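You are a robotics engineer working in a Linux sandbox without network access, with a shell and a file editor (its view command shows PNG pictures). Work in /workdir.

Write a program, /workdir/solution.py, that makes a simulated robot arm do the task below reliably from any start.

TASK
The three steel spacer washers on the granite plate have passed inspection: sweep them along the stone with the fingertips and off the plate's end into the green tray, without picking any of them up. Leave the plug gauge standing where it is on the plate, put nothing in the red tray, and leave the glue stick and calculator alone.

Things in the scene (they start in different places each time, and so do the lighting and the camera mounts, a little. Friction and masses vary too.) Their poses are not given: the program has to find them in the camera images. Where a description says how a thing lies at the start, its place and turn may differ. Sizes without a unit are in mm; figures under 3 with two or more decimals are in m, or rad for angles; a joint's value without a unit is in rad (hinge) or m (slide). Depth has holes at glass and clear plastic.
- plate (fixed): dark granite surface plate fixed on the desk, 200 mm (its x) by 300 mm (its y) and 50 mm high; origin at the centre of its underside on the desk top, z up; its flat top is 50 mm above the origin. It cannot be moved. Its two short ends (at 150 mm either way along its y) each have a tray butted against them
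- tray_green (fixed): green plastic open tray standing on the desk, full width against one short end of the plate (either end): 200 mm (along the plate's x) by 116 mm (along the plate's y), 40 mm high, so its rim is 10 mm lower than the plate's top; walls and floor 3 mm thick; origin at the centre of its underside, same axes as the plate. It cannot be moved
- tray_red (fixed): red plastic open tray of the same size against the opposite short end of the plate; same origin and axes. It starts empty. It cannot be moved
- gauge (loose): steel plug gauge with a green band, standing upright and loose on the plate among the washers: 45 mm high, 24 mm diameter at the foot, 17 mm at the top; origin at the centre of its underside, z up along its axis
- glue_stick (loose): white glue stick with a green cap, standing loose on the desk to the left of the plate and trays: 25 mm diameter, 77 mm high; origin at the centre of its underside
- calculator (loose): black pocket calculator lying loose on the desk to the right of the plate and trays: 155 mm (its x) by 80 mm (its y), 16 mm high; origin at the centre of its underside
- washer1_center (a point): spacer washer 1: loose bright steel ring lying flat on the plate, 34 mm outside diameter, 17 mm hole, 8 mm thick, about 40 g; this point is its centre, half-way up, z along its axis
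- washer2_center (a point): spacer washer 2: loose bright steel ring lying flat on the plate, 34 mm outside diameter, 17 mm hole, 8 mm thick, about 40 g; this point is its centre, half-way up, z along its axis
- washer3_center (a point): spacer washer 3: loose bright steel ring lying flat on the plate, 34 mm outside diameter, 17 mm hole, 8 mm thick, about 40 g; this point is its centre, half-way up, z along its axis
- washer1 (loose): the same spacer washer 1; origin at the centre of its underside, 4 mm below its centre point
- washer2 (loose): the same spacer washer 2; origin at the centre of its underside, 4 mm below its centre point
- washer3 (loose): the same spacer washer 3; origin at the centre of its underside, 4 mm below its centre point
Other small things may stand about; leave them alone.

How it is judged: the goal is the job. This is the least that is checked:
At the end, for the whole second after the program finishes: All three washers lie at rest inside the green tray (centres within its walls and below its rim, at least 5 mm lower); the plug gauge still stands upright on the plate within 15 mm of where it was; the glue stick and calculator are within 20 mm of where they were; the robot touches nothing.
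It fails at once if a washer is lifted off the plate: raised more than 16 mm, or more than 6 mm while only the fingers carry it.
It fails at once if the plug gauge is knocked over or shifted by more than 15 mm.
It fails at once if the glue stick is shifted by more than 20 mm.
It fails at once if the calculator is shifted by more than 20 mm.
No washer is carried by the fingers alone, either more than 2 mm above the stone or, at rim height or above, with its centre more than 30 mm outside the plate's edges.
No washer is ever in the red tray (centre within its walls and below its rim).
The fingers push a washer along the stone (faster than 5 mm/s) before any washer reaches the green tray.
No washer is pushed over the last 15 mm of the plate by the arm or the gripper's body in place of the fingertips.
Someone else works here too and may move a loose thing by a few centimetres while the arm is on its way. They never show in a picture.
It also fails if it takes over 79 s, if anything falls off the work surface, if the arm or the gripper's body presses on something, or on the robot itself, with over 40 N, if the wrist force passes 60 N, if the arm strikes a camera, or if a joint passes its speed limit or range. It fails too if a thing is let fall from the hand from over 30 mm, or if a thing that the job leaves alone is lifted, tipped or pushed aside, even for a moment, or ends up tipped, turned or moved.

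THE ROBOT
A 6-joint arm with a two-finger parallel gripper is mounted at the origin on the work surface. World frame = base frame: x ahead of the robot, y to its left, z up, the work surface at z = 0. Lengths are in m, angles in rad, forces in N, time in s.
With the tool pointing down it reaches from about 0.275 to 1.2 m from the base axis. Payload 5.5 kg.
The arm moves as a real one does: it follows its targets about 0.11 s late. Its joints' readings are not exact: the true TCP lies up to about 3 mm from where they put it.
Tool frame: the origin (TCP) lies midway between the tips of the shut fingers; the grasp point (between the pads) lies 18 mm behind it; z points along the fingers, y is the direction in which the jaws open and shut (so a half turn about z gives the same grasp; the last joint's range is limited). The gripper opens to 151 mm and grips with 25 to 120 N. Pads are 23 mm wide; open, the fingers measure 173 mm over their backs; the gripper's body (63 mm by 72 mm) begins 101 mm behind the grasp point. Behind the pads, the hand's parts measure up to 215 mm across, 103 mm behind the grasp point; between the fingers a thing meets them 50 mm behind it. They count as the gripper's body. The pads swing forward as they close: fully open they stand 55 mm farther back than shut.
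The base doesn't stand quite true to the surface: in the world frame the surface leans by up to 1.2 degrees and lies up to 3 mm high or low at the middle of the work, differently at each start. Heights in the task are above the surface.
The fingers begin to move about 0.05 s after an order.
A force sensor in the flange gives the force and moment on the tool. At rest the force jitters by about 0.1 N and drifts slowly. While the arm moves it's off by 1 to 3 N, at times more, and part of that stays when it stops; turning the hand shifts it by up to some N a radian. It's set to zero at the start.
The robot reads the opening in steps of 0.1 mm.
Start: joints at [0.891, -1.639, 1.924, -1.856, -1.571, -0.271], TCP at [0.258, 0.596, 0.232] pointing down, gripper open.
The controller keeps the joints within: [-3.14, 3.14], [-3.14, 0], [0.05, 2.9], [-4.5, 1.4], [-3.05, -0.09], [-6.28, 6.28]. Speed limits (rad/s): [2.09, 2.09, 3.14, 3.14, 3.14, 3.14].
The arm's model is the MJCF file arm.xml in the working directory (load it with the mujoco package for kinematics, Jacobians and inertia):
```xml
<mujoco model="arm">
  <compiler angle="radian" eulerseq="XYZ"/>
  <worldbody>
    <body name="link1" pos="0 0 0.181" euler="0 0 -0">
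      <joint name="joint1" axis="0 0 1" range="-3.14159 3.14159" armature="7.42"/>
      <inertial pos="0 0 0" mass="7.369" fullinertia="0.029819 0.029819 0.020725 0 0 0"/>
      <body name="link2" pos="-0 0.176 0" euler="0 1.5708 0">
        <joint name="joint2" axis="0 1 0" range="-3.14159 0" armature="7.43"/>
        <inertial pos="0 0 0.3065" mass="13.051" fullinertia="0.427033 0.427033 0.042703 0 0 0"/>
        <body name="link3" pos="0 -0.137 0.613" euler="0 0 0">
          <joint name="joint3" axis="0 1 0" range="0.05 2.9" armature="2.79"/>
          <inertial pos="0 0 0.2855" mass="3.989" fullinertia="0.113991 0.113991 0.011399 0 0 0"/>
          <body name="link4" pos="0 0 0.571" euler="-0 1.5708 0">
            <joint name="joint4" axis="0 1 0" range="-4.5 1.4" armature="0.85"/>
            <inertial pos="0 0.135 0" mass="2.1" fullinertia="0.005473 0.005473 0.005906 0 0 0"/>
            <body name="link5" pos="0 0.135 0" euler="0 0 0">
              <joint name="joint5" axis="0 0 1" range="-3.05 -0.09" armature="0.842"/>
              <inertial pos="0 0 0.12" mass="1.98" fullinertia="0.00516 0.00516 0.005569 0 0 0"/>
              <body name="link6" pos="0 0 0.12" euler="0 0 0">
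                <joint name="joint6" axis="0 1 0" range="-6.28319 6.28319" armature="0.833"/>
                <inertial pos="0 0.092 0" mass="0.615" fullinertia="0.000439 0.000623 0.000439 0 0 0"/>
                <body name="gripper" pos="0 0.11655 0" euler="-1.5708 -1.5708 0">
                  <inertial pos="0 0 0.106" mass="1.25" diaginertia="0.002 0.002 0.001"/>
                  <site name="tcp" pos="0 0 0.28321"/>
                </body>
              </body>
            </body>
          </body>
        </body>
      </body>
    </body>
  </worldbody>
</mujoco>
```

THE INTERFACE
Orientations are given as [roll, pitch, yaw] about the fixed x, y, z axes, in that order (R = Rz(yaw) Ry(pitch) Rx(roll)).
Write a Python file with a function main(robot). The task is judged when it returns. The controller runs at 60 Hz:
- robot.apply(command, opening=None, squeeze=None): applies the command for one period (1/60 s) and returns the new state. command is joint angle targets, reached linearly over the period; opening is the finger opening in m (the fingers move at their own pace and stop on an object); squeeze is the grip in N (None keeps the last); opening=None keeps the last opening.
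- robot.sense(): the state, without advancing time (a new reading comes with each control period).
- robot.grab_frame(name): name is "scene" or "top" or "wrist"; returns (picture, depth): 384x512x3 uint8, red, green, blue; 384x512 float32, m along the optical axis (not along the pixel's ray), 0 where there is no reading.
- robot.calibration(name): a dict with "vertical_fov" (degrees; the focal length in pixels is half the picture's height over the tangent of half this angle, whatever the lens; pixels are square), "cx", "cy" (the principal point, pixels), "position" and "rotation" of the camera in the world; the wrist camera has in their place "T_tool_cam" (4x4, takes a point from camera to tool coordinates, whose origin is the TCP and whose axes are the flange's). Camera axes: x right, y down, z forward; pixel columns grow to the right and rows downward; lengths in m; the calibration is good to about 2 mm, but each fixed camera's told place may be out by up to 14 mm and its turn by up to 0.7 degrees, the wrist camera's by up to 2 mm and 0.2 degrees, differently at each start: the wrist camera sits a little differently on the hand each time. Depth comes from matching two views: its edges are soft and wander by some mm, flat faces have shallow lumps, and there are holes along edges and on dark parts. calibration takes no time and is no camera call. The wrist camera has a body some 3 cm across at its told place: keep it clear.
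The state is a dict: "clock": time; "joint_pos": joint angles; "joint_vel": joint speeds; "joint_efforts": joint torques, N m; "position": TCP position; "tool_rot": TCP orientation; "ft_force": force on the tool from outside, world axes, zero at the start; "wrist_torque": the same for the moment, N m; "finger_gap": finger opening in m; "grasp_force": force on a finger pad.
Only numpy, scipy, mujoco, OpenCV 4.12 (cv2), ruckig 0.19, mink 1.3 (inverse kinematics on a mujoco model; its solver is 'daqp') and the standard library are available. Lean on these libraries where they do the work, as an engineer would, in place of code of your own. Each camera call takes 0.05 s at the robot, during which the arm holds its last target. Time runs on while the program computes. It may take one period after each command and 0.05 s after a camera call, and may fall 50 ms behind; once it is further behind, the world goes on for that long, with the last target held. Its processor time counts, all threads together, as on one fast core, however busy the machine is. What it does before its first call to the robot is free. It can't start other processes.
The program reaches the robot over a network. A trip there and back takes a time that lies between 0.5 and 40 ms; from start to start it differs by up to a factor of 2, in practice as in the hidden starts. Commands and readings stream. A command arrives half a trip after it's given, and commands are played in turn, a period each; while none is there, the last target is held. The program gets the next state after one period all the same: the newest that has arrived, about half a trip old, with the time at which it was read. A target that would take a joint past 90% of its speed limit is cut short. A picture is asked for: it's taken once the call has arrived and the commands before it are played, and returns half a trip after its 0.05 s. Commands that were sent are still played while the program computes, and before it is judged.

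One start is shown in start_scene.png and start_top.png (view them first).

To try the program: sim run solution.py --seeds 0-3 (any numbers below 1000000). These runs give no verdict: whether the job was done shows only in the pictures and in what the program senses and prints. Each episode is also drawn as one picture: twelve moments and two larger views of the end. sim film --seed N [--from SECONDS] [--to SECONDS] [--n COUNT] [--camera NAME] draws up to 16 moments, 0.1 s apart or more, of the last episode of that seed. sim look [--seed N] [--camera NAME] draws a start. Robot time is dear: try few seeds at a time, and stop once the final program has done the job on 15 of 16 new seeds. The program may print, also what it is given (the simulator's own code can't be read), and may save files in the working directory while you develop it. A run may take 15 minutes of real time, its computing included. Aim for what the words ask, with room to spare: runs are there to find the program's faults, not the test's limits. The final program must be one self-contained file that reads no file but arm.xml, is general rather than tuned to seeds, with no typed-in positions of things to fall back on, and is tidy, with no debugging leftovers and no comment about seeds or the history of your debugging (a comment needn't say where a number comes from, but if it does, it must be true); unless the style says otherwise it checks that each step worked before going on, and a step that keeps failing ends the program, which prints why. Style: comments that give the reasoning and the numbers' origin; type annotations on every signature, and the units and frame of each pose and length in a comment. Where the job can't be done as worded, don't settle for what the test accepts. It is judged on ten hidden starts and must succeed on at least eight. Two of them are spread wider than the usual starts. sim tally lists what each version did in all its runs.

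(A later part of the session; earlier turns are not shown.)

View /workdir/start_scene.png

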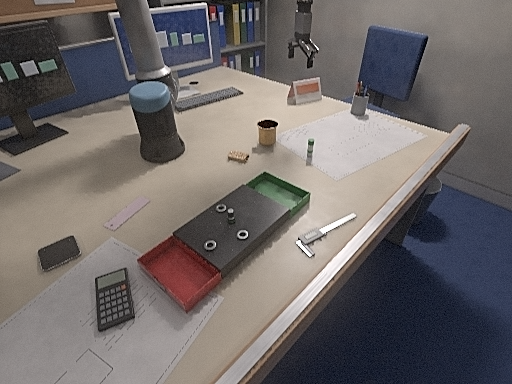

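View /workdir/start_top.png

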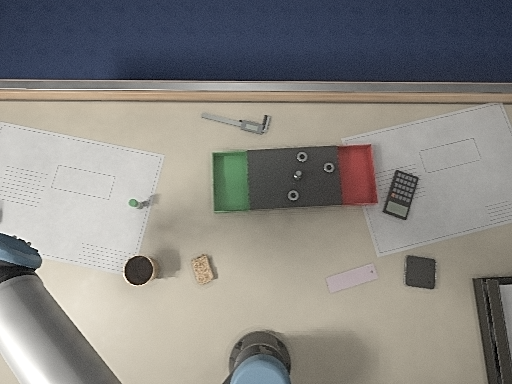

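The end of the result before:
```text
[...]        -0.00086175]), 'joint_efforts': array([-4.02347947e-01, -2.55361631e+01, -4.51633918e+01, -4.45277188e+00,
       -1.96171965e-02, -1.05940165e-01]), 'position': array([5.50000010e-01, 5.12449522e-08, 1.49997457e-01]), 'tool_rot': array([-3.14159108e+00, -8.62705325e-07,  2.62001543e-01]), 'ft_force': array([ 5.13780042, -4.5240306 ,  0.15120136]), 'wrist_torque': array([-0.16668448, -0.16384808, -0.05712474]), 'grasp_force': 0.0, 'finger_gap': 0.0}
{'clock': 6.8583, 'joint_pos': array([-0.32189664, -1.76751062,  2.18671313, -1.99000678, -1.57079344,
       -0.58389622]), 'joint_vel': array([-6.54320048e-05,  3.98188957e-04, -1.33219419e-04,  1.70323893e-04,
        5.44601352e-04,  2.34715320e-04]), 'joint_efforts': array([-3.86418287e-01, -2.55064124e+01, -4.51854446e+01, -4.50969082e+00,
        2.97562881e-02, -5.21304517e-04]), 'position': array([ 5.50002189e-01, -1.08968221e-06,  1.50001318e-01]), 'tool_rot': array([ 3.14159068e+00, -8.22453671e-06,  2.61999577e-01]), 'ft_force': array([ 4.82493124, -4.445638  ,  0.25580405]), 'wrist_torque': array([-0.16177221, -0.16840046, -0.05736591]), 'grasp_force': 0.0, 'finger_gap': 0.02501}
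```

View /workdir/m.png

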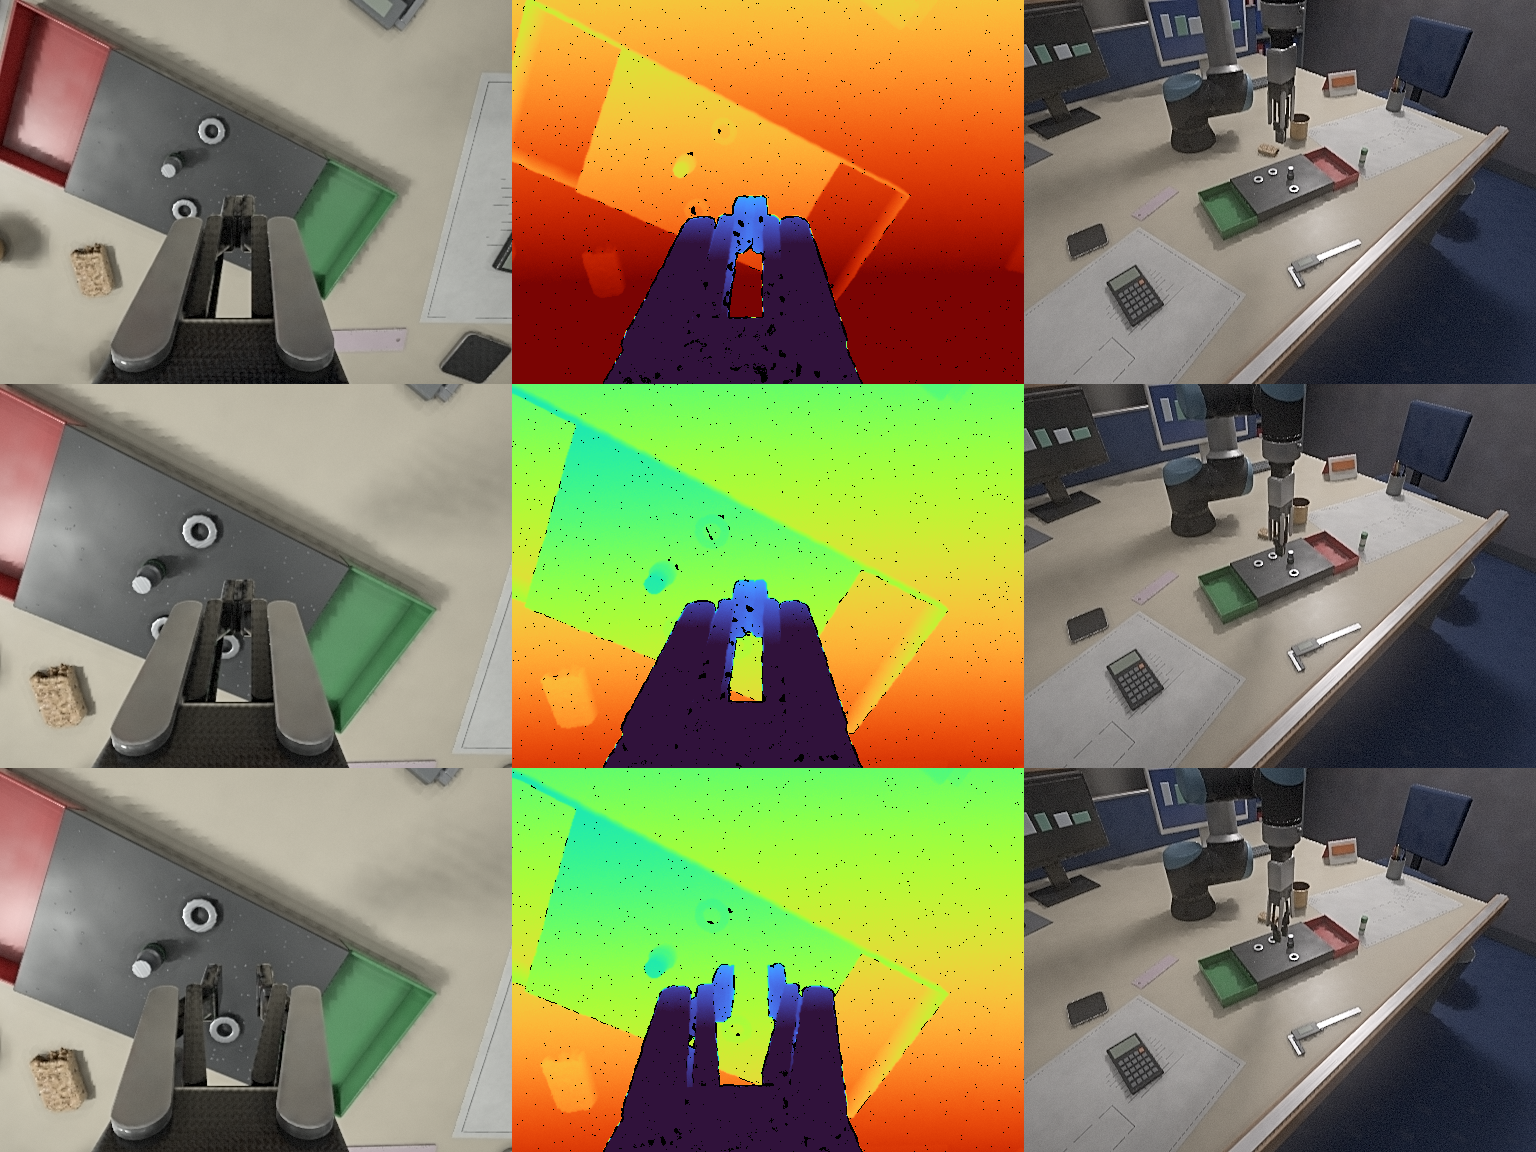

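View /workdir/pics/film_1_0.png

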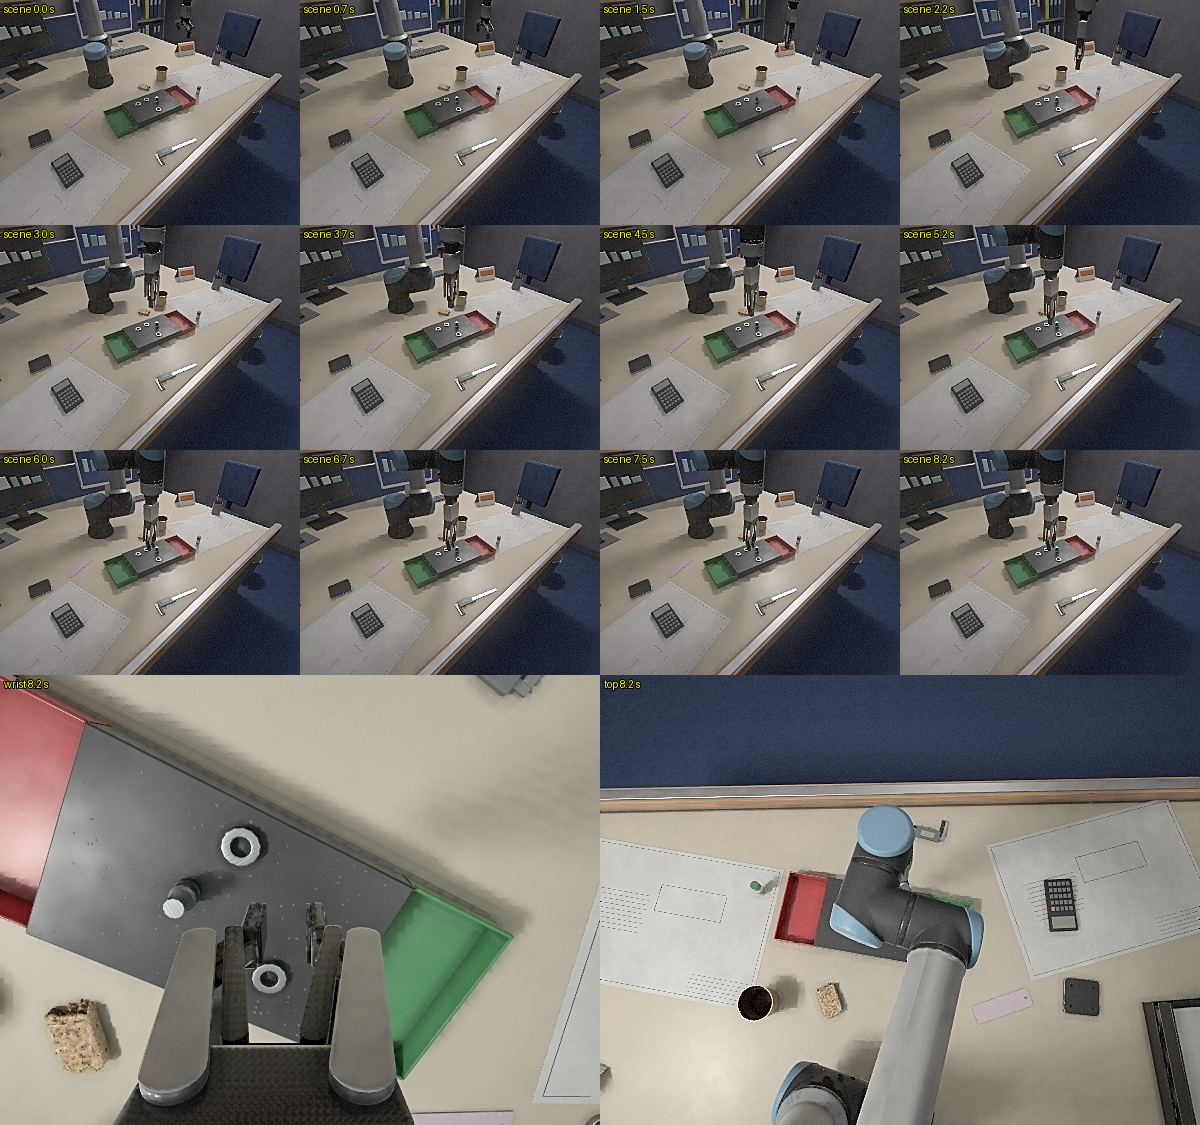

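```bash
cd /workdir; cat > an.py <<'E'
import cv2,numpy as np,pickle,glob
from scipy.spatial.transform import Rotation as Ro
o=pickle.load(open(glob.glob('data/p*')[0],'rb'))
c=o['cal']['wrist'];f=192/np.tan(np.radians(c['vertical_fov']/2));T=c['T_tool_cam']
v,u=np.mgrid[:384,:512]
rows=[]
for k in 'acd':
  im,d=o[k]['wrist']
  P=np.stack([(u-c['cx'])/f*d,(v-c['cy'])/f*d,d],-1)@T[:3,:3].T+T[:3,3]
  m=(d>0)&(P[...,2]<.02)
  p=P[m]*1000
  A=np.zeros((600,1000,3),'u1')
  for g in range(-100,101,10):
    A[:,300+g*3]=60; A[:,800+max(min(g,60),-60)*3]=60
  for g in range(-150,21,10):A[500+g*3]=60
  for x,y,z in p:
    if -160<z:
      if abs(y)<99:A[int(500+z*3),int(300+y*3)]=255
      if abs(x)<60:A[int(500+z*3),int(800+x*3)]=255
  rows.append(A)
  if k!='a':
    for z in range(0,-70,-5):
      s=p[(p[:,2]<z)&(p[:,2]>z-5)]
      if len(s):print(k,z,np.percentile(s[:,1],[1,99]).round(1),np.percentile(s[:,0],[5,50,95]).round(1))
cv2.imwrite('m.png',np.vstack(rows[1:]))
big=[cv2.resize(o[k]['wrist'][0][90:290,120:350,::-1],None,fx=3,fy=3,interpolation=cv2.INTER_CUBIC) for k in 'cd']
cv2.imwrite('m2.png',np.hstack(big))
for k in 'bcd':
  im,d=o[k]['wrist'];s=o[k]['s'];R=Ro.from_euler('xyz',s['tool_rot']).as_matrix()
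  P=(np.stack([(u-c['cx'])/f*d,(v-c['cy'])/f*d,d],-1)@T[:3,:3].T+T[:3,3])@R.T+s['position']
  m=(d>0)&(abs(P[...,2]-.05)<.008)
  for i in range(5):
    p=P[m];co=np.linalg.lstsq(np.c_[p[:,0]-.55,p[:,1],np.ones(len(p))],p[:,2],rcond=None)[0]
    h=P[...,2]-(P[...,0]-.55)*co[0]-P[...,1]*co[1]-co[2];m=(d>0)&(abs(h)<.003)
  print(co,h[m].std())
  cv2.imwrite(f'h{k}.png',cv2.applyColorMap(np.clip((h+.005)/.02*255,0,255).astype('u1'),cv2.COLORMAP_TURBO))
cv2.imwrite('m3.png',np.hstack([cv2.imread(f'h{k}.png') for k in 'bcd']))
E
python3 an.py
```

View /workdir/m.png

View /workdir/m2.png

View /workdir/m3.png

```text
c 0 [-9.4 13.6] [ 7.4  9.8 11.2]
c -5 [-32.   60.6] [-29.6  10.9  11.8]
c -10 [-68.7  12.3] [-0.3 11.3 11.9]
c -15 [-43.2  13.7] [ 3.4 11.5 12.1]
c -20 [-11.5  23.8] [-8.  11.3 12.1]
c -25 [-44.5  19.2] [-4.5 11.5 12.3]
c -30 [-21.   25.4] [-17.7  11.2  12.2]
c -35 [-34.4  19.3] [-9.6  7.2 12. ]
c -40 [-15.1  20.3] [-10.1   5.7  12.8]
c -45 [-29.5  28.5] [-10.7   3.7  13.2]
c -50 [-38.1  33.5] [-12.3  12.3  14.1]
c -55 [-30.6  32.5] [-10.5  12.7  18.6]
c -60 [-33.8  31.9] [-10.1  13.1  20.5]
c -65 [-30.2  32.6] [-10.3  16.4  20.6]
d 0 [-114.1   73.9] [-109.8   -3.7    9.6]
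d -5 [-34.6  57.3] [-27.6  10.2  11.8]
d -10 [-36.8  26.3] [-14.4  10.6  11.8]
d -15 [-27.9  49.2] [-21.7  10.5  11.8]
d -20 [-42.9  44.4] [-15.7  10.6  11.8]
d -25 [-42.8  42.5] [-12.2  10.7  11.7]
d -30 [-43.4  38.5] [-5.9 10.7 11.8]
d -35 [-37.   30.9] [-9.8  5.3 11.9]
d -40 [-30.3  31.5] [-9.7  5.5 12.3]
d -45 [-38.8  50.2] [-5.9  5.9 13.2]
d -50 [-46.5  44.1] [-2.  12.7 13.6]
d -55 [-41.8  50.7] [-1.  12.9 17.9]
d -60 [-42.9  43.2] [-8.1 12.8 20.3]
d -65 [-43.9  46.1] [-8.4 13.1 20.6]
[-0.00120367  0.0088619   0.05416082] 0.0008630016752818422
[-0.00141454  0.00881114  0.05432565] 0.0007558661550941791
[-0.00141037  0.00868793  0.05433035] 0.000763521532780267
```

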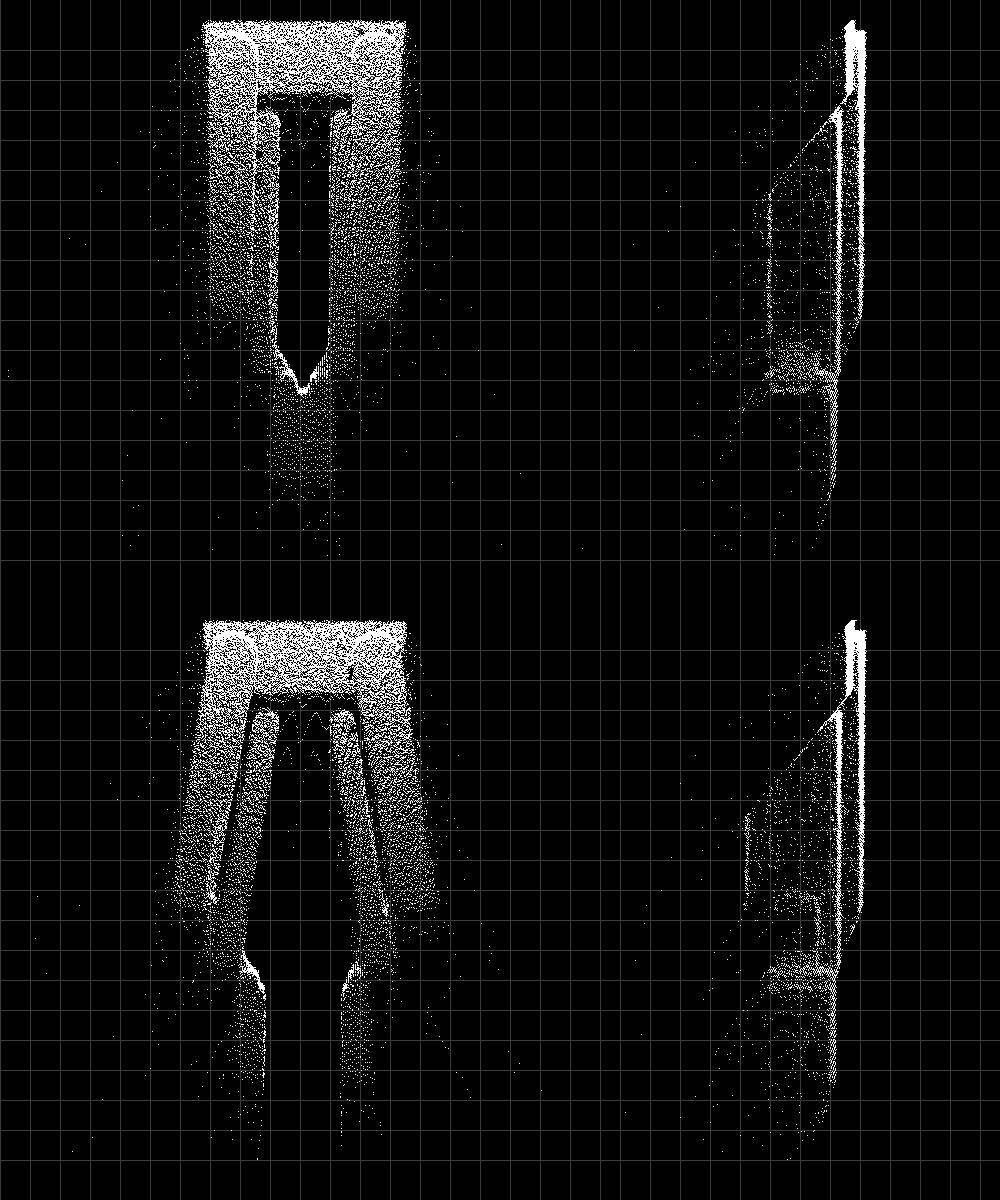

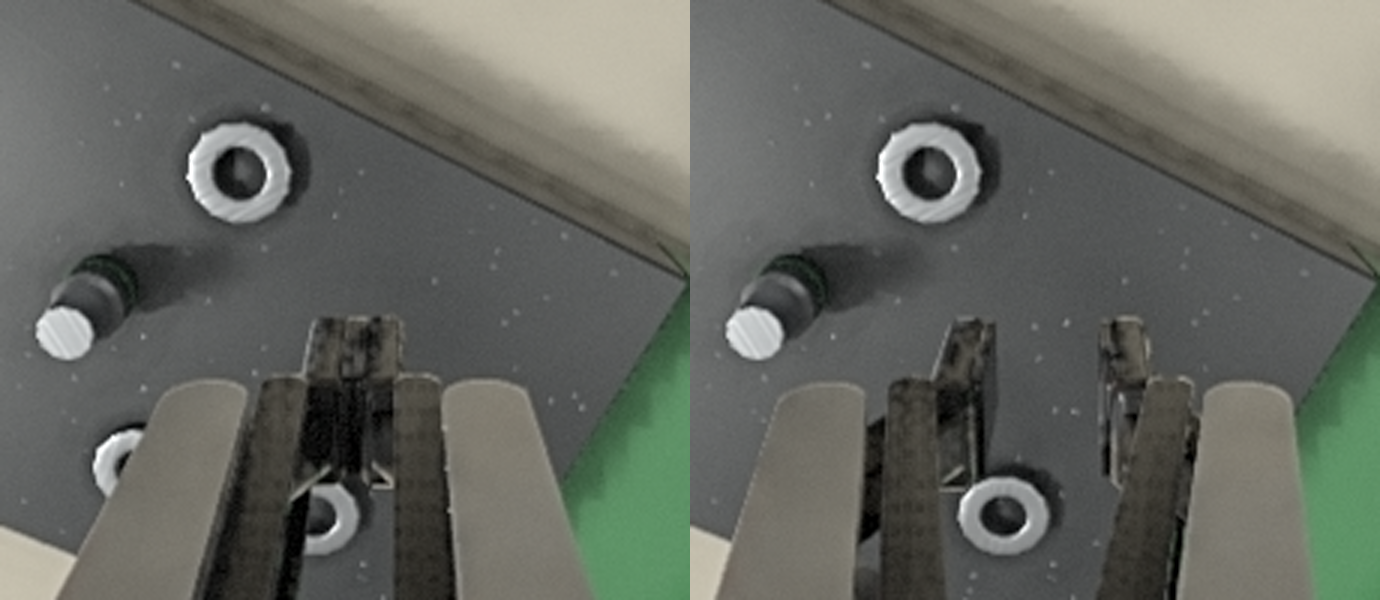

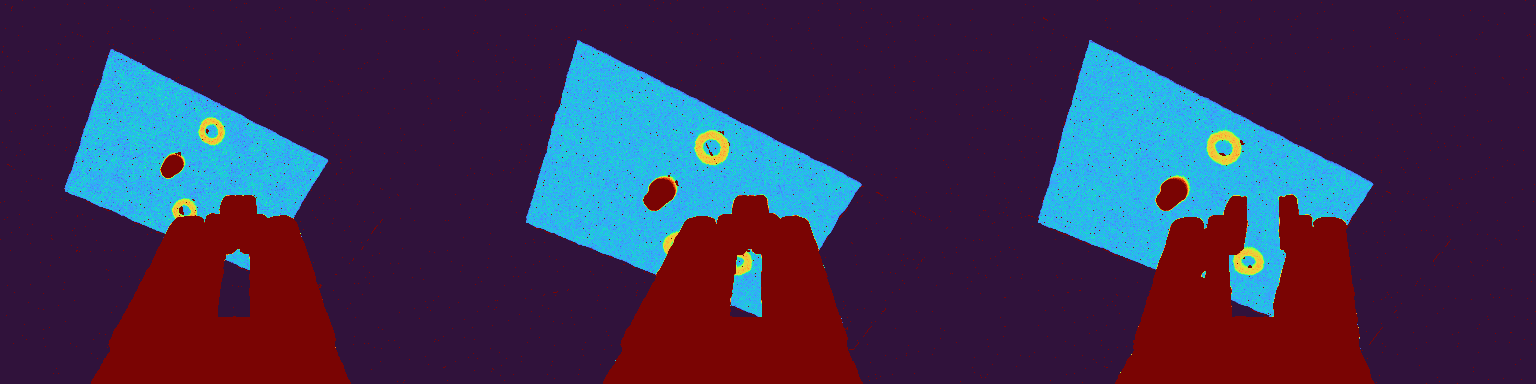

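```bash
cd /workdir; cat > solution.py <<'E'
"""Sweep three washers off a granite plate into the green tray, around a plug gauge.

The fingers, parted by less than a washer's diameter, make a fork that keeps a washer
centred while it is pushed. The wrist camera sits on the tool's +x side, so pushing along
tool +x keeps the washer and the way ahead in view. Each round surveys the plate, plans a
route of at most two straight legs for the easiest washer, checks the spot from close by,
lands behind the washer and pushes it in short steps, with a look after each.

Lengths are in m, angles in rad, forces in N, times in s. Frames:
  world  the robot's base frame.
  plate  origin at the centre of the stone's top face, x along its length towards the
         green tray, z its normal. A heading is an angle about plate z from plate x.
  tool   origin at the TCP, z along the fingers, y the jaws' direction.
"""
from __future__ import annotations

from dataclasses import dataclass
from typing import Any, Callable

import cv2
import mink
import mujoco
import numpy as np
import ruckig
from scipy.spatial.transform import Rotation

Array = np.ndarray

# Sizes from the task description (m).
HALF_LENGTH, HALF_WIDTH, PLATE_HEIGHT = 0.150, 0.100, 0.050
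TRAY_LENGTH, TRAY_WALL = 0.116, 0.003
WASHER_COUNT = 3
WASHER_RADIUS, HOLE_RADIUS, WASHER_HEIGHT = 0.017, 0.0085, 0.008
GAUGE_RADIUS, GAUGE_TOP_RADIUS, GAUGE_HEIGHT = 0.012, 0.0085, 0.045
PAD_HALF_WIDTH = 0.0115  # along tool x
PERIOD = 1 / 60  # s, of the controller

# The fork (m, tool frame). A 20 mm gap meets the rim 36 degrees either side of the push:
# wide enough to steer the washer, too narrow to take it between the pads.
FORK_GAP = 0.020
SEAT = PAD_HALF_WIDTH + float(np.sqrt(WASHER_RADIUS**2 - (FORK_GAP / 2) ** 2))  # TCP to washer centre
# Half extents along tool x and y, from wrist depth pictures of the fingers. The tips are
# 10.5 mm thick; level with the gauge's top the links stand 28 mm out, but the gauge is
# 3.5 mm slimmer there than the foot radius that the planner uses.
FORK_HALF_DEPTH, FORK_HALF_WIDTH = 0.0125, 0.025
RUN_UP = 0.007  # m left behind the washer on landing: twice the camera's stated error

# Heights of the TCP (m, plate frame).
SURVEY_HEIGHT = 0.29  # the plate's width then fits in the rows that the hand leaves free
HOVER_HEIGHT = 0.075  # 30 mm over the gauge
SWEEP_HEIGHT = 0.003  # clear of the stone, and below the washer's middle so it cannot tip
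PROBE_RANGE = 0.006  # either side of the stone as seen: covers camera and joint errors

SURVEY_SETBACK = 0.052  # m along tool x from the TCP to the middle of the survey's view
LOOK_SETBACK = 0.070  # m; the hand hides what is behind the TCP, so look from further back
MIN_REACH = 0.32  # m from the base axis, world; the stated limit is 0.275
LAST_STRETCH = 0.018  # m from a washer's centre to the plate's end where the fork shuts
STEP = 0.075  # m pushed between looks; the camera sees some 100 mm past the washer
MOVED = 0.008  # m; two views of a thing that differ by more than this show it has moved

TRAVEL_SPEED, DESCENT_SPEED, SWEEP_SPEED, PROBE_SPEED = 0.40, 0.15, 0.10, 0.004  # m/s
TURN_SPEED = 1.6  # rad/s; leaves the last joint room to cancel the base's turn as well
TOUCH_FORCE = 3.0  # N; above the sensor's wander in a slow straight move
BUMP_FORCE = 15.0  # N; a washer needs under 1 N, so this much is a collision
MAX_SETBACKS = 5  # abandoned pushes before giving up
LATEST_START = 68.0  # s; a round begun later could not end within the 79 s allowed


class Failure(Exception):
    """The job cannot go on."""


class Setback(Exception):
    """This push must be abandoned; a fresh survey and plan may still succeed."""


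def direction(heading: Array | float) -> Array:
    """Unit vectors (..., 2) of headings (rad), in the headings' frame."""
    return np.stack([np.cos(heading), np.sin(heading)], axis=-1)


def transform(rpy: Array, position: Array) -> Array:
    """4x4 pose from roll, pitch, yaw (rad) and a position (m), in their frame."""
    pose = np.eye(4)
    pose[:3, :3] = Rotation.from_euler("xyz", rpy).as_matrix()
    pose[:3, 3] = position
    return pose


def apply(pose: Array, points: Array) -> Array:
    """Points (..., 3; m) taken from a 4x4 pose's own frame to its parent frame."""
    return points @ pose[:3, :3].T + pose[:3, 3]


# ---------------------------------------------------------------------------- motion


class Arm:
    """Cartesian moves with the tool pointing down.

    A pose here is the TCP's [x, y, z, yaw] in the world frame (m, rad). Yaw is not wrapped,
    so that the last joint always unwinds the way it came.
    """

    def __init__(self, robot: Any) -> None:
        model = mujoco.MjModel.from_xml_path("arm.xml")
        self.config = mink.Configuration(model)
        self.task = mink.FrameTask("tcp", "site", position_cost=1.0, orientation_cost=1.0)
        self.robot = robot
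        self.state = robot.sense()
        self.config.update(np.array(self.state["joint_pos"]))
        self.pose = np.append(self.state["position"], self.state["tool_rot"][2])  # commanded
        self.gap = FORK_GAP  # m, commanded

    def command(self, pose: Array) -> None:
        """Send one period's target pose (world)."""
        self.task.set_target(mink.SE3.from_matrix(transform([np.pi, 0, pose[3]], pose[:3])))
        for _ in range(2):  # targets are a few mm apart, so two Newton steps are plenty
            velocity = mink.solve_ik(self.config, [self.task], PERIOD, "daqp", damping=1e-8)
            self.config.integrate_inplace(velocity, PERIOD)
        self.pose = np.array(pose)
        self.state = self.robot.apply(self.config.q, opening=self.gap)

    def follow(self, path: Callable[[float], Array], speed: float, guarded: bool = False) -> None:
        """Run path(0..1) -> pose (world) from rest to rest, at up to `speed` (m/s).

        A guarded move raises Setback on an unexpected force.
        """
        poses = np.array([path(s) for s in np.linspace(0, 1, 9)])
        length = np.linalg.norm(np.diff(poses[:, :3], axis=0), axis=1).sum()
        rate = 1 / max(length / speed, abs(poses[-1, 3] - poses[0, 3]) / TURN_SPEED, 0.05)
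        # Full speed in about 0.3 s: at sweeping speed that brakes far more gently than
        # friction can, so the washer stays against the fingers.
        request, profile = ruckig.InputParameter(1), ruckig.Trajectory(1)
        request.current_position, request.target_position = [0.0], [1.0]
        request.max_velocity = [rate]
        request.max_acceleration = [rate / 0.22]
        request.max_jerk = [rate / 0.22 / 0.1]
        ruckig.Ruckig(1).calculate(request, profile)
        unloaded = self.state["ft_force"]  # the sensor's zero shifts with every move
        for time in np.arange(PERIOD, profile.duration + PERIOD, PERIOD):
            self.command(path(profile.at_time(min(time, profile.duration))[0][0]))
            if guarded and np.linalg.norm(self.state["ft_force"] - unloaded) > BUMP_FORCE:
                raise Setback("the fingers ran into something")

    def move(self, goal: Array, speed: float, guarded: bool = False) -> None:
        """Go straight to a pose (world) at up to `speed` (m/s)."""
        start = self.pose
        self.follow(lambda s: start + s * (goal - start), speed, guarded)

    def settle(self) -> None:
        """Wait for the lagging arm and fingers to reach their targets."""
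        for _ in range(120):
            self.command(self.pose)
            if (np.abs(self.state["joint_pos"] - self.config.q).max() < 4e-4  # rad; 0.4 mm at 1 m
                    and abs(self.state["finger_gap"] - self.gap) < 0.001):
                return
        raise Setback("the arm or the fingers did not reach their target")

    def set_gap(self, gap: float) -> None:
        """Set the finger opening (m) and wait for it."""
        self.gap = gap
        self.settle()

    def touch_down(self, depth: float) -> float:
        """Creep down by at most `depth` (m); return the TCP's world z (m) at first contact."""
        self.settle()
        forces = []
        for _ in range(round(depth / (PROBE_SPEED * PERIOD))):
            self.command(self.pose - [0, 0, PROBE_SPEED * PERIOD, 0])
            forces.append(self.state["ft_force"][2])
            # Contact is a step in force; comparing with the last half second ignores drift.
            if forces[-1] - np.median(forces[-30:]) > TOUCH_FORCE:
                return float(self.state["position"][2])
        raise Setback("the fingertips did not find the stone")


# ------------------------------------------------------------------------ perception


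@dataclass
class View:
    """One colour and depth picture with its camera's geometry."""

    rgb: Array
    depth: Array  # m along the optical axis; 0 where unknown or hidden by the hand
    focal: float  # px
    centre: tuple[float, float]  # principal point (column, row), px
    camera: Array  # 4x4, camera to world, m

    def points(self, frame: Array) -> Array:
        """Each pixel's point (m) in `frame` (4x4, frame to world); NaN without depth."""
        rows, cols = np.indices(self.depth.shape)
        depth = np.where(self.depth > 0, self.depth, np.nan)
        local = np.stack([(cols - self.centre[0]) / self.focal * depth,
                          (rows - self.centre[1]) / self.focal * depth, depth], axis=-1)
        return apply(np.linalg.inv(frame) @ self.camera, local)

    def sample(self, image: Array, frame: Array, points: Array) -> Array:
        """Values of `image` where a grid of points (m, in `frame`) appears; NaN outside it."""
        local = apply(np.linalg.inv(self.camera) @ frame, points)
        pixels = local[..., :2] / local[..., 2:] * self.focal + self.centre
        return cv2.remap(image.astype(np.float32), pixels.astype(np.float32), None,
                         cv2.INTER_NEAREST, borderMode=cv2.BORDER_CONSTANT, borderValue=np.nan)

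    def pixel_areas(self) -> Array:
        """Area (m^2) that each pixel covers on a surface facing the camera."""
        return (self.depth / self.focal) ** 2

    def coloured(self, channel: int) -> Array:
        """Mask of pixels where one channel (0 red, 1 green) leads both others by a fifth."""
        rgb = cv2.blur(self.rgb, (3, 3)).astype(np.float32)
        return rgb[..., channel] > 1.2 * np.delete(rgb, channel, axis=-1).max(axis=-1) + 3


def capture(arm: Arm, name: str) -> View:
    """Take a picture with the named camera once the arm is still."""
    calibration = arm.robot.calibration(name)
    if name == "wrist":
        arm.settle()
        camera = transform(arm.state["tool_rot"], arm.state["position"]) @ calibration["T_tool_cam"]
    else:
        camera = transform(calibration["rotation"], calibration["position"])
    rgb, depth = arm.robot.grab_frame(name)
    focal = depth.shape[0] / 2 / np.tan(np.radians(calibration["vertical_fov"]) / 2)
    return View(rgb, np.array(depth), focal, (calibration["cx"], calibration["cy"]), camera)


def blobs(mask: Array, min_pixels: int) -> list[Array]:
    """Masks of the connected regions of at least `min_pixels`, largest first."""
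    _, labels, stats, _ = cv2.connectedComponentsWithStats(mask.astype(np.uint8), connectivity=4)
    areas = stats[1:, cv2.CC_STAT_AREA]
    return [labels == i + 1 for i in np.argsort(-areas) if areas[i] >= min_pixels]


def despeckle(mask: Array) -> Array:
    """Drop the thin fringes that soft depth edges leave in a mask."""
    return cv2.morphologyEx(mask.astype(np.uint8), cv2.MORPH_OPEN, np.ones((3, 3), np.uint8)) > 0


def plate_from_trays(view: View) -> Array:
    """Rough plate frame (4x4, plate to world, m): midway between the red and green trays."""
    points = view.points(np.eye(4))
    low = np.abs(points[..., 2]) < 0.10  # near desk level, with room for the camera's error
    reds, greens = ([np.mean(points[blob], axis=0)[:2]
                     for blob in blobs(view.coloured(channel) & low, 300)] for channel in (0, 1))
    spacing = 2 * HALF_LENGTH + TRAY_LENGTH
    pairs = [(abs(np.linalg.norm(g - r) - spacing), r, g) for r in reds for g in greens]
    error, red, green = min(pairs, key=lambda pair: pair[0], default=(np.inf, None, None))
    if error > 0.05:
        raise Setback("no red and green trays a plate's length apart in the top picture")
    along = green - red
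    return transform([0, 0, np.arctan2(along[1], along[0])], [*(red + green) / 2, PLATE_HEIGHT])


def fit_plate(view: View, rough: Array) -> tuple[Array, bool]:
    """Refine a plate frame (4x4, plate to world, m); also say if the whole top was seen."""
    points = view.points(rough)
    x, y, z = np.moveaxis(points, -1, 0)
    # 40 mm in from the edges is stone even if the rough frame is as far out as it can be.
    core = points[(np.abs(x) < HALF_LENGTH - 0.04) & (np.abs(y) < HALF_WIDTH - 0.04)]
    if len(core) < 1000:
        raise Setback("the wrist camera does not see the plate")
    plane = np.array([0.0, 0.0, np.median(core[:, 2])])  # z = plane . (x, y, 1)
    for band in (0.006, 0.003, 0.003):  # m; narrows to shut out the washers
        design = np.column_stack([core[:, :2], np.ones(len(core))])
        near = np.abs(design @ plane - core[:, 2]) < band
        plane = np.linalg.lstsq(design[near], core[near, 2], rcond=None)[0]
        level = np.abs(z - plane[0] * x - plane[1] * y - plane[2]) < 0.004  # rims are 10 mm down
        core = points[blobs(despeckle(level), 1)[0]]
    centre, sides, degrees = cv2.minAreaRect(core[:, :2].astype(np.float32))
    turn = np.radians((degrees + 45) % 90 - 45)
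    whole = np.allclose(sorted(sides), [2 * HALF_WIDTH, 2 * HALF_LENGTH], atol=0.010)
    tilted = transform([np.arctan(plane[1]), -np.arctan(plane[0]), 0], [*centre, plane @ [*centre, 1]])
    return rough @ tilted @ transform([0, 0, turn], [0, 0, 0]), whole


@dataclass
class Layout:
    """What stands on and beside the plate (m, plate frame)."""

    washers: list[Array]  # centres [x, y]
    gauge: Array | None  # centre [x, y]; None if its top is not fully in view
    tall: list[Array]  # for each thing much taller than a washer, its points (n, 2)


def read_layout(view: View, plate: Array) -> Layout:
    """Find the things in a wrist view, given the plate frame (4x4, plate to world, m)."""
    points = view.points(plate)
    x, y, z = np.moveaxis(points, -1, 0)
    on_plate = (np.abs(x) < HALF_LENGTH) & (np.abs(y) < HALF_WIDTH)
    stone = z[on_plate & (np.abs(z) < 0.005)]
    level = float(np.median(stone)) if len(stone) > 500 else 0.0  # m; this view's height error
    height = z - level

    gauge = None
    top_area = np.pi * GAUGE_TOP_RADIUS**2
    for blob in blobs(on_plate & (np.abs(height - GAUGE_HEIGHT) < 0.004), 20):
        if 0.6 < view.pixel_areas()[blob].sum() / top_area < 1.8:
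            gauge = points[blob][:, :2].mean(axis=0)
            break
    nearby = (np.abs(x) < HALF_LENGTH + 0.08) & (np.abs(y) < HALF_WIDTH + 0.08)  # the hand's reach
    tall = despeckle(nearby & (height > np.where(on_plate, 2 * WASHER_HEIGHT, WASHER_HEIGHT / 2))
                     & (on_plate | (np.maximum(np.abs(x) - HALF_LENGTH, np.abs(y) - HALF_WIDTH) > 0.015)))
    return Layout(find_washers(view, plate, height, level), gauge,
                  [points[blob][:, :2] for blob in blobs(tall, 30)])


def find_washers(view: View, plate: Array, height: Array, level: float) -> list[Array]:
    """Washer centres [x, y] (m, plate frame), by matching a ring to a 1 mm height map.

    `height` is each pixel's height over the stone (m), `level` the stone's plate z (m).
    """
    cell = 0.001
    xs = np.arange(-HALF_LENGTH - 0.02, HALF_LENGTH + 0.02, cell)
    ys = np.arange(-HALF_WIDTH - 0.02, HALF_WIDTH + 0.02, cell)
    grid = np.stack(np.broadcast_arrays(xs[:, None], ys[None, :], level + WASHER_HEIGHT), axis=-1)
    chart = view.sample(height, plate, grid)
    # Cells that are hidden or unread count neither for nor against a washer.
    raised = (np.abs(chart - WASHER_HEIGHT) < 0.003).astype(np.float32)
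    flat = (chart < WASHER_HEIGHT - 0.003).astype(np.float32)
    radius = np.hypot(*np.mgrid[-22:23, -22:23]) * cell
    ring = ((radius > HOLE_RADIUS) & (radius < WASHER_RADIUS)).astype(np.float32)
    surround = (radius < WASHER_RADIUS + 0.004) - ring
    score = (cv2.filter2D(raised - flat, -1, ring) - cv2.filter2D(raised, -1, surround)) / ring.sum()
    centres = []
    # A whole ring scores near 1 and a half-hidden one 0.4; bare stone scores -1.
    while score.max() > 0.3:
        i, j = np.unravel_index(score.argmax(), score.shape)
        centres.append(np.array([xs[i], ys[j]]))
        cv2.circle(score, (int(j), int(i)), round(1.6 * WASHER_RADIUS / cell), -1.0, cv2.FILLED)
    return centres


def tray_content(view: View, plate: Array) -> float:
    """What the green tray holds, in washers' volumes: this counts stacked ones too."""
    x, y, z = np.moveaxis(view.points(plate), -1, 0)
    margin = TRAY_WALL + 0.002  # m; keeps the walls' soft edges out
    inside = ((np.abs(x - HALF_LENGTH - TRAY_LENGTH / 2) < TRAY_LENGTH / 2 - margin)
              & (np.abs(y) < HALF_WIDTH - margin))
    if inside.sum() < 1000:
        raise Setback("the wrist camera does not see into the green tray")
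    height = z - np.median(z[inside])
    steel = despeckle(inside & ~view.coloured(1) & (height > WASHER_HEIGHT / 2))
    volume = (view.pixel_areas() * height)[steel].sum()
    return float(volume / (np.pi * (WASHER_RADIUS**2 - HOLE_RADIUS**2) * WASHER_HEIGHT))


# -------------------------------------------------------------------------- planning


@dataclass
class Route:
    """A washer's way off the plate (m, rad, plate frame)."""

    cost: float  # m of path, with turns and tight spots priced in the same unit
    corners: Array  # (3, 2): the washer's centre at the start, the bend and the plate's end
    headings: tuple[float, float]  # of the two legs


def clearances(start: Array, heading: Array, length: Array | float, run_up: float,
               circles: Array) -> tuple[Array, Array]:
    """Least gaps (m) from the washer and from the fork to each circle, for n straight pushes.

    `start` (n, 2) is the washer's centre, `circles` (k, 3) are [x, y, radius], and the fork
    begins `run_up` behind its seat; all in m and rad, plate frame. Both results are (n, k).
    """
    offset = circles[None, :, :2] - start[:, None, :]
    cos, sin = np.cos(heading)[:, None], np.sin(heading)[:, None]
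    along = offset[..., 0] * cos + offset[..., 1] * sin
    aside = np.abs(offset[..., 1] * cos - offset[..., 0] * sin)
    length = np.reshape(length, (-1, 1))
    washer = np.hypot(along - np.clip(along, 0, length), aside) - WASHER_RADIUS
    back, front = -SEAT - run_up - FORK_HALF_DEPTH, length - SEAT + FORK_HALF_DEPTH
    fork = np.hypot(along - np.clip(along, back, front), np.maximum(aside - FORK_HALF_WIDTH, 0))
    return washer - circles[:, 2], fork - circles[:, 2]


def plan_route(washer: Array, others: list[Array], posts: list[Array],
               used_exits: list[float]) -> Route | None:
    """The cheapest safe route among a lattice of two-leg routes, or None.

    `washer` and `others` are centres [x, y], `posts` are [x, y, radius] of things not to be
    touched, `used_exits` the y at which earlier washers left; all in m, plate frame.
    """
    first, length, second = (axis.ravel() for axis in np.meshgrid(
        np.radians(np.arange(-140, 141, 10)), np.arange(0, 0.2, 0.0125), np.radians(np.arange(-24, 25, 6))))
    bend = washer + length[:, None] * direction(first)
    rest = (HALF_LENGTH - bend[:, 0]) / np.cos(second)
    end = bend + rest[:, None] * direction(second)
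    # The washer may come no nearer to an edge than wholly on the stone (or than it is now),
    # bends before the last stretch, and must drop 8 mm or more inside the tray's side wall.
    limit = np.maximum([HALF_LENGTH - WASHER_RADIUS - 0.01, HALF_WIDTH - WASHER_RADIUS - 0.003], np.abs(washer))
    keep = (np.all(np.abs(bend) <= limit, axis=1) & ((length > 0) | np.isclose(first, 0))
            & (np.abs(end[:, 1]) < HALF_WIDTH - TRAY_WALL - WASHER_RADIUS - 0.008))
    first = np.where(length > 0, first, second)
    first, length, second, bend, rest, end = (a[keep] for a in (first, length, second, bend, rest, end))

    circles = np.array(posts + [[*other, WASHER_RADIUS] for other in others])
    is_post = np.arange(len(circles)) < len(posts)
    start = np.broadcast_to(washer, bend.shape)
    landing = clearances(start, first, 0.0, RUN_UP, circles)[1]
    turning = np.min([clearances(bend, first + s * (second - first), 0.0, 0.0, circles)[1]
                      for s in np.linspace(0, 1, 9)], axis=0)
    washer1, fork1 = clearances(start, first, length, RUN_UP, circles)
    washer2, fork2 = clearances(bend, second, rest, 0.0, circles)

    # 4 mm covers the camera's error. Landing on anything and brushing a post are ruled out;
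    # a washer that already lies closer to a post may leave, but not close in on it.
    least = 0.004
    present = np.linalg.norm(circles[:, :2] - washer, axis=1) - circles[:, 2] - WASHER_RADIUS
    safe = (np.all(landing > least, axis=1)
            & np.all((np.minimum(np.minimum(fork1, fork2), turning) > least)[:, is_post], axis=1)
            & np.all((np.minimum(washer1, washer2) > np.minimum(least, present - 0.0005))[:, is_post], axis=1))
    if not safe.any():
        return None

    # Room is worth a detour: each mm short of 20 mm from a post (10 mm from another washer)
    # costs more than the last, 10 mm short as much as 100 mm of path.
    wanted = np.where(is_post, 0.020, 0.010)
    cost = length + rest + 0.05 * np.abs(second - first) + 0.03 * np.abs(second)
    for gap in (landing, turning, washer1, fork1, washer2, fork2):
        cost += 1000 * (np.maximum(wanted - gap, 0) ** 2).sum(axis=1)
    # Prefer to stay away from the sides, and to drop clear of the washers in the tray.
    for point in (bend, end):
        cost += 200 * np.maximum(np.abs(point[:, 1]) - 0.6 * HALF_WIDTH, 0) ** 2
    for used in used_exits:
        cost += 1.5 * np.maximum(2 * WASHER_RADIUS + 0.005 - np.abs(end[:, 1] - used), 0)
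    best = int(np.argmin(np.where(safe, cost, np.inf)))
    return Route(float(cost[best]), np.array([washer, bend[best], end[best]]),
                 (float(first[best]), float(second[best])))


# --------------------------------------------------------------------------- the job


class Sweeper:
    """Carries out the job and holds what is known about the scene."""

    def __init__(self, robot: Any) -> None:
        self.arm = Arm(robot)
        self.plate = np.eye(4)  # plate to world, m
        self.hand: Array | None = None  # mask of the wrist pixels that the hand covers
        self.washers: list[Array] = []  # centres [x, y] on the stone, m, plate frame
        self.posts: list[Array] = []  # [x, y, radius], m, plate frame; the gauge is first
        self.exits: list[float] = []  # plate y (m) at which washers have left
        self.stone: float | None = None  # plate z (m) of the TCP when the fork touches down
        self.content = 0.0  # of the green tray, in washers' volumes

    def pose(self, xy: Array, height: float, heading: float) -> Array:
        """Arm pose (world) for the TCP at `xy` and `height` (m), facing `heading` (plate frame)."""
        yaw = np.arctan2(self.plate[1, 0], self.plate[0, 0]) + heading
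        return np.append(apply(self.plate, np.append(xy, height)), yaw)

    def behind(self, washer: Array, heading: float, distance: float = SEAT) -> Array:
        """Arm pose (world) at sweeping height, `distance` (m) behind a centre (plate frame)."""
        # Until the stone has been touched, allow 1 mm more for the camera's error.
        stone = 0.001 if self.stone is None else self.stone
        return self.pose(washer - distance * direction(heading), stone + SWEEP_HEIGHT, heading)

    def look(self) -> View:
        """A wrist view without the hand in it."""
        view = capture(self.arm, "wrist")
        if self.hand is None:
            # The first view is from survey height, where only the hand is within 0.28 m. The
            # camera rides on the hand, so this mask holds whenever the gap is FORK_GAP.
            near = despeckle((view.depth > 0) & (view.depth < 0.28)).astype(np.uint8)
            near = cv2.morphologyEx(near, cv2.MORPH_CLOSE, np.ones((31, 31), np.uint8))
            self.hand = cv2.dilate(near, np.ones((7, 7), np.uint8)) > 0
        view.depth[self.hand] = 0
        return view

    def rise(self) -> None:
        """Lift straight up to hover height, if below it, and restore the fork."""
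        self.arm.gap = FORK_GAP
        height = apply(np.linalg.inv(self.plate), self.arm.pose[:3])[2]
        if height < HOVER_HEIGHT - 0.001:
            self.arm.move(self.arm.pose + [0, 0, HOVER_HEIGHT - height, 0], 2 * DESCENT_SPEED)

    def overview(self) -> View:
        """A view from above the plate, whose length then runs across the picture."""
        heading = -np.copysign(np.pi / 2, self.plate[1, 0])  # of the two, away from the base
        self.arm.move(self.pose(-SURVEY_SETBACK * direction(heading), SURVEY_HEIGHT, heading), TRAVEL_SPEED)
        return self.look()

    def locate_plate(self) -> None:
        """Find the plate roughly with the top camera, then exactly with the wrist camera."""
        reason = ""
        for _ in range(3):
            try:
                self.plate = plate_from_trays(capture(self.arm, "top"))
                for _ in range(3):  # each fit centres the next view better
                    self.plate, whole = fit_plate(self.overview(), self.plate)
                    if whole:
                        return
                reason = "its outline does not measure 200 by 300 mm"
            except Setback as setback:
                reason = str(setback)
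        raise Failure(f"cannot find the plate: {reason}")

    def survey(self) -> None:
        """Map the whole plate afresh; every washer must be on it or known to have left."""
        layout = read_layout(self.overview(), self.plate)
        if layout.gauge is None:
            raise Setback("the gauge is not seen standing on the plate")
        if len(layout.washers) + len(self.exits) < WASHER_COUNT:
            # A washer may have gone over the end during an abandoned push.
            self.check_tray(HALF_LENGTH * direction(0.0), 0.0)
            raise Setback("a washer left the plate out of turn")
        self.washers = layout.washers
        self.posts = [np.append(layout.gauge, GAUGE_RADIUS)]
        for points in layout.tall:
            if np.linalg.norm(np.median(points, axis=0) - layout.gauge) > 2 * GAUGE_RADIUS:
                centre, radius = cv2.minEnclosingCircle(points.astype(np.float32))
                # An unknown thing may be tall enough to meet the knuckles, 16 mm further out.
                self.posts.append(np.array([*centre, radius + 0.016]))

    def confirm(self, index: int, expected: Array) -> Array:
        """Check that washer `index` is at `expected` and that nothing else in view has moved.

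        Returns the washer's centre; both are [x, y] in m, plate frame.
        """
        layout = read_layout(self.look(), self.plate)
        self.washers[index] = expected
        seen = None
        for centre in layout.washers:
            distances = np.linalg.norm(np.array(self.washers) - centre, axis=1)
            if distances.min() > MOVED:
                raise Setback("a washer is not where it should be")
            if distances.argmin() == index:
                seen = centre
        if seen is None:
            raise Setback("the washer is not in front of the fingers")
        if layout.gauge is not None and np.linalg.norm(layout.gauge - self.posts[0][:2]) > MOVED:
            raise Setback("the gauge has been moved")
        posts = np.array(self.posts)
        for points in layout.tall:  # catches a moved gauge whose top is out of view, too
            middle = np.median(points, axis=0)
            if (np.all(np.abs(middle) < [HALF_LENGTH, HALF_WIDTH])
                    and np.min(np.linalg.norm(posts[:, :2] - middle, axis=1) - posts[:, 2]) > MOVED):
                raise Setback("something tall stands where nothing stood")
        return seen

    def choose(self) -> tuple[int, Route]:
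        """The index of the washer that is easiest to sweep now, and its route."""
        routes = {i: plan_route(washer, self.washers[:i] + self.washers[i + 1:], self.posts, self.exits)
                  for i, washer in enumerate(self.washers)}
        possible = [(i, route) for i, route in routes.items() if route is not None]
        if not possible:
            raise Setback("no washer has a safe route to the green tray")
        return min(possible, key=lambda choice: choice[1].cost)

    def land(self, index: int, route: Route) -> None:
        """Bring the fork down behind the washer, after a last look at the spot."""
        washer, heading = route.corners[0], route.headings[0]
        spot = washer - (SEAT + RUN_UP) * direction(heading)
        lookout = self.pose(spot - LOOK_SETBACK * direction(heading), HOVER_HEIGHT, heading)
        lookout[:2] *= max(1.0, MIN_REACH / np.linalg.norm(lookout[:2]))
        self.arm.move(lookout, TRAVEL_SPEED)
        self.confirm(index, washer)
        self.arm.move(self.pose(spot, HOVER_HEIGHT, heading), TRAVEL_SPEED)
        self.confirm(index, washer)
        if self.stone is None and np.all(np.abs(spot) < [HALF_LENGTH, HALF_WIDTH]):
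            # Camera and joint errors together are near the washer's half thickness, so
            # the height of the stone is felt for, once.
            self.arm.move(self.pose(spot, PROBE_RANGE, heading), DESCENT_SPEED, guarded=True)
            contact = self.arm.touch_down(2 * PROBE_RANGE)
            self.stone = contact - self.pose(spot, 0.0, heading)[2]
        self.arm.move(self.behind(washer, heading, SEAT + RUN_UP), DESCENT_SPEED, guarded=True)
        self.confirm(index, washer)

    def push(self, index: int, start: Array, goal: Array, heading: float) -> None:
        """Push the washer's centre from `start` to `goal` (m, plate frame) in checked steps."""
        steps = int(np.ceil(np.linalg.norm(goal - start) / STEP))
        for point in np.linspace(start, goal, steps + 1)[1:]:
            self.arm.move(self.behind(point, heading), SWEEP_SPEED, guarded=True)
            self.confirm(index, point)

    def sweep(self, index: int, route: Route) -> None:
        """Take the washer in front of the fork along its route and over the plate's end."""
        start, bend, end = route.corners
        first, second = route.headings
        self.push(index, start, bend, first)
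        if first != second:  # swing the fork round the washer, which stays where it is
            self.arm.follow(lambda s: self.behind(bend, first + s * (second - first)),
                            SWEEP_SPEED, guarded=True)
        run = max(np.linalg.norm(end - bend) - LAST_STRETCH, 0.0)
        brink = bend + run * direction(second)
        self.push(index, bend, brink, second)
        # Back off and shut the fingers: a flat face cannot catch the washer as it tips.
        self.arm.move(self.behind(brink, second, PAD_HALF_WIDTH + WASHER_RADIUS + 0.003), SWEEP_SPEED)
        self.arm.set_gap(0.0)
        # The washer tips as its centre passes the end; go on until the face is there too.
        self.arm.move(self.behind(end, second, PAD_HALF_WIDTH), SWEEP_SPEED, guarded=True)

    def check_tray(self, exit_point: Array, heading: float) -> None:
        """Look into the green tray for one more washer, and note where it left the plate.

        `exit_point` [x, y] (m) and `heading` (rad) are in the plate frame.
        """
        self.rise()
        # From here the camera is over the tray and sees the foot of its near wall.
        self.arm.move(self.pose(exit_point - PAD_HALF_WIDTH * direction(heading), HOVER_HEIGHT, heading),
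                      TRAVEL_SPEED)
        for _ in range(3):  # a washer that is still rolling may need a second look
            content = tray_content(self.look(), self.plate)
            if content > self.content + 0.3:
                self.content = content
                self.exits.append(float(exit_point[1]))
                return
        raise Setback("no further washer is seen in the green tray")

    def run(self) -> None:
        """Sweep until a survey finds the plate cleared; the hand ends high above it."""
        self.locate_plate()
        setbacks = 0
        while True:
            try:
                self.survey()
                if not self.washers:
                    return
                if self.arm.state["clock"] > LATEST_START:
                    raise Failure(f"out of time with {len(self.washers)} washer(s) on the plate")
                index, route = self.choose()
                self.land(index, route)
                self.sweep(index, route)
                self.check_tray(route.corners[2], route.headings[1])
            except Setback as setback:
                self.rise()
                setbacks += 1
                if setbacks > MAX_SETBACKS:
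                    raise Failure(f"too many setbacks, the last: {setback}") from setback
                print(f"Starting again from a survey: {setback}.")


def main(robot: Any) -> None:
    """Do the job, and print how it ended."""
    try:
        Sweeper(robot).run()
    except Failure as failure:
        print(f"Stopped: {failure}.")
    else:
        print("Done: the washers are in the green tray and the gauge still stands.")
E
cat > footer.py <<'E'

import pickle,time as _t,os
_L=[]
def _wrap(cls,name,fn):
    o=getattr(cls,name)
    def w(self,*a,**k):
        r=o(self,*a,**k); fn(self,r,*a); return r
    setattr(cls,name,w)
mm=lambda a:np.round(np.array(a,float)*1000,1).tolist()
_G=[];_E=[];_F=[]
_wrap(Sweeper,'look',lambda s,r:_L.append((s.arm.state['clock'],r.rgb,r.depth,r.focal,r.centre,r.camera,s.plate.copy())))
def _sv(s,r): _G.append(s.posts[0][:2]); print('t%.1f survey'%s.arm.state['clock'],mm(s.washers),'posts',mm(s.posts))
_wrap(Sweeper,'survey',_sv)
_wrap(Sweeper,'locate_plate',lambda s,r:print('plate',mm(s.plate[:3,3]),Rotation.from_matrix(s.plate[:3,:3]).as_euler('xyz',degrees=True).round(2)))
_wrap(Sweeper,'choose',lambda s,r:print('  route %.2f'%r[1].cost,mm(r[1].corners[1:]),np.degrees(r[1].headings).round()))
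_wrap(Sweeper,'confirm',lambda s,r,i,e:_E.append(np.linalg.norm(r-e)))
def _ct(s,r,*a): print('  t%.1f content %.2f stone %s errs'%(s.arm.state['clock'],s.content,s.stone and mm(s.stone)),mm(_E)); _E.clear()
_wrap(Sweeper,'check_tray',_ct)
_wrap(Arm,'command',lambda s,r,p:_F.append(np.r_[s.state['clock'],p,s.state['position'],s.state['ft_force'],s.state['finger_gap']]))
_m=main
def main(robot):
    top=robot.grab_frame('top')[0]
    try:_m(robot)
    finally:
        n='data/r%d.pkl'%(_t.time()*100%1e8); pickle.dump((_L,np.array(_F),top),open(n,'wb')); print(n,'gauge drift',mm(np.linalg.norm(_G[-1]-_G[0])) if _G else None)
E
cat > go.sh <<'E'
cat solution.py footer.py > dbg.py; sim run dbg.py --seeds $1
E
time sh go.sh 0
```

```text
seed 0: ran (36.64 s)
  peaks (forces smoothed over 0.04 s; joint_speed as a share of its limit): {'wrist_N': 12.34, 'joint_speed': 0.59}
  printed:
    plate [499.1, 55.1, 54.6] [-5.0000e-02  5.5000e-01 -1.0186e+02]
    t2.6 survey [[9.0, -49.0], [72.0, -38.0], [-3.0, 66.0]] posts [[-28.4, 8.6, 12.0]]
      route 0.13 [[80.0, -47.6], [150.0, -54.9]] [-50.  -6.]
      t13.5 content 0.83 stone -0.7 errs [3.2, 2.2, 2.2, 1.1, 0.1]
    t15.2 survey [[-4.0, 66.0], [9.0, -49.0]] posts [[-28.5, 8.8, 12.0]]
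      route 0.16 [[9.0, -49.0], [150.0, -19.0]] [12. 12.]
      t23.1 content 1.73 stone -0.7 errs [2.2, 1.0, 1.0, 2.1, 2.3]
    t24.6 survey [[-4.0, 66.0]] posts [[-28.1, 8.2, 12.0]]
      route 0.16 [[32.9, 59.5], [150.0, 47.2]] [-10.  -6.]
      t33.6 content 3.06 stone -0.7 errs [3.2, 2.0, 2.0, 1.1, 0.6, 0.1]
    t35.3 survey [] posts [[-28.2, 8.6, 12.0]]
    Done: the washers are in the green tray and the gauge still stands.
    data/r21723818.pkl gauge drift 0.2
seed 0 drawn, picture: /workdir/pics/film_2_0.png
1 run

real	1m59.798s
user	0m0.078s
sys	0m0.035s
```

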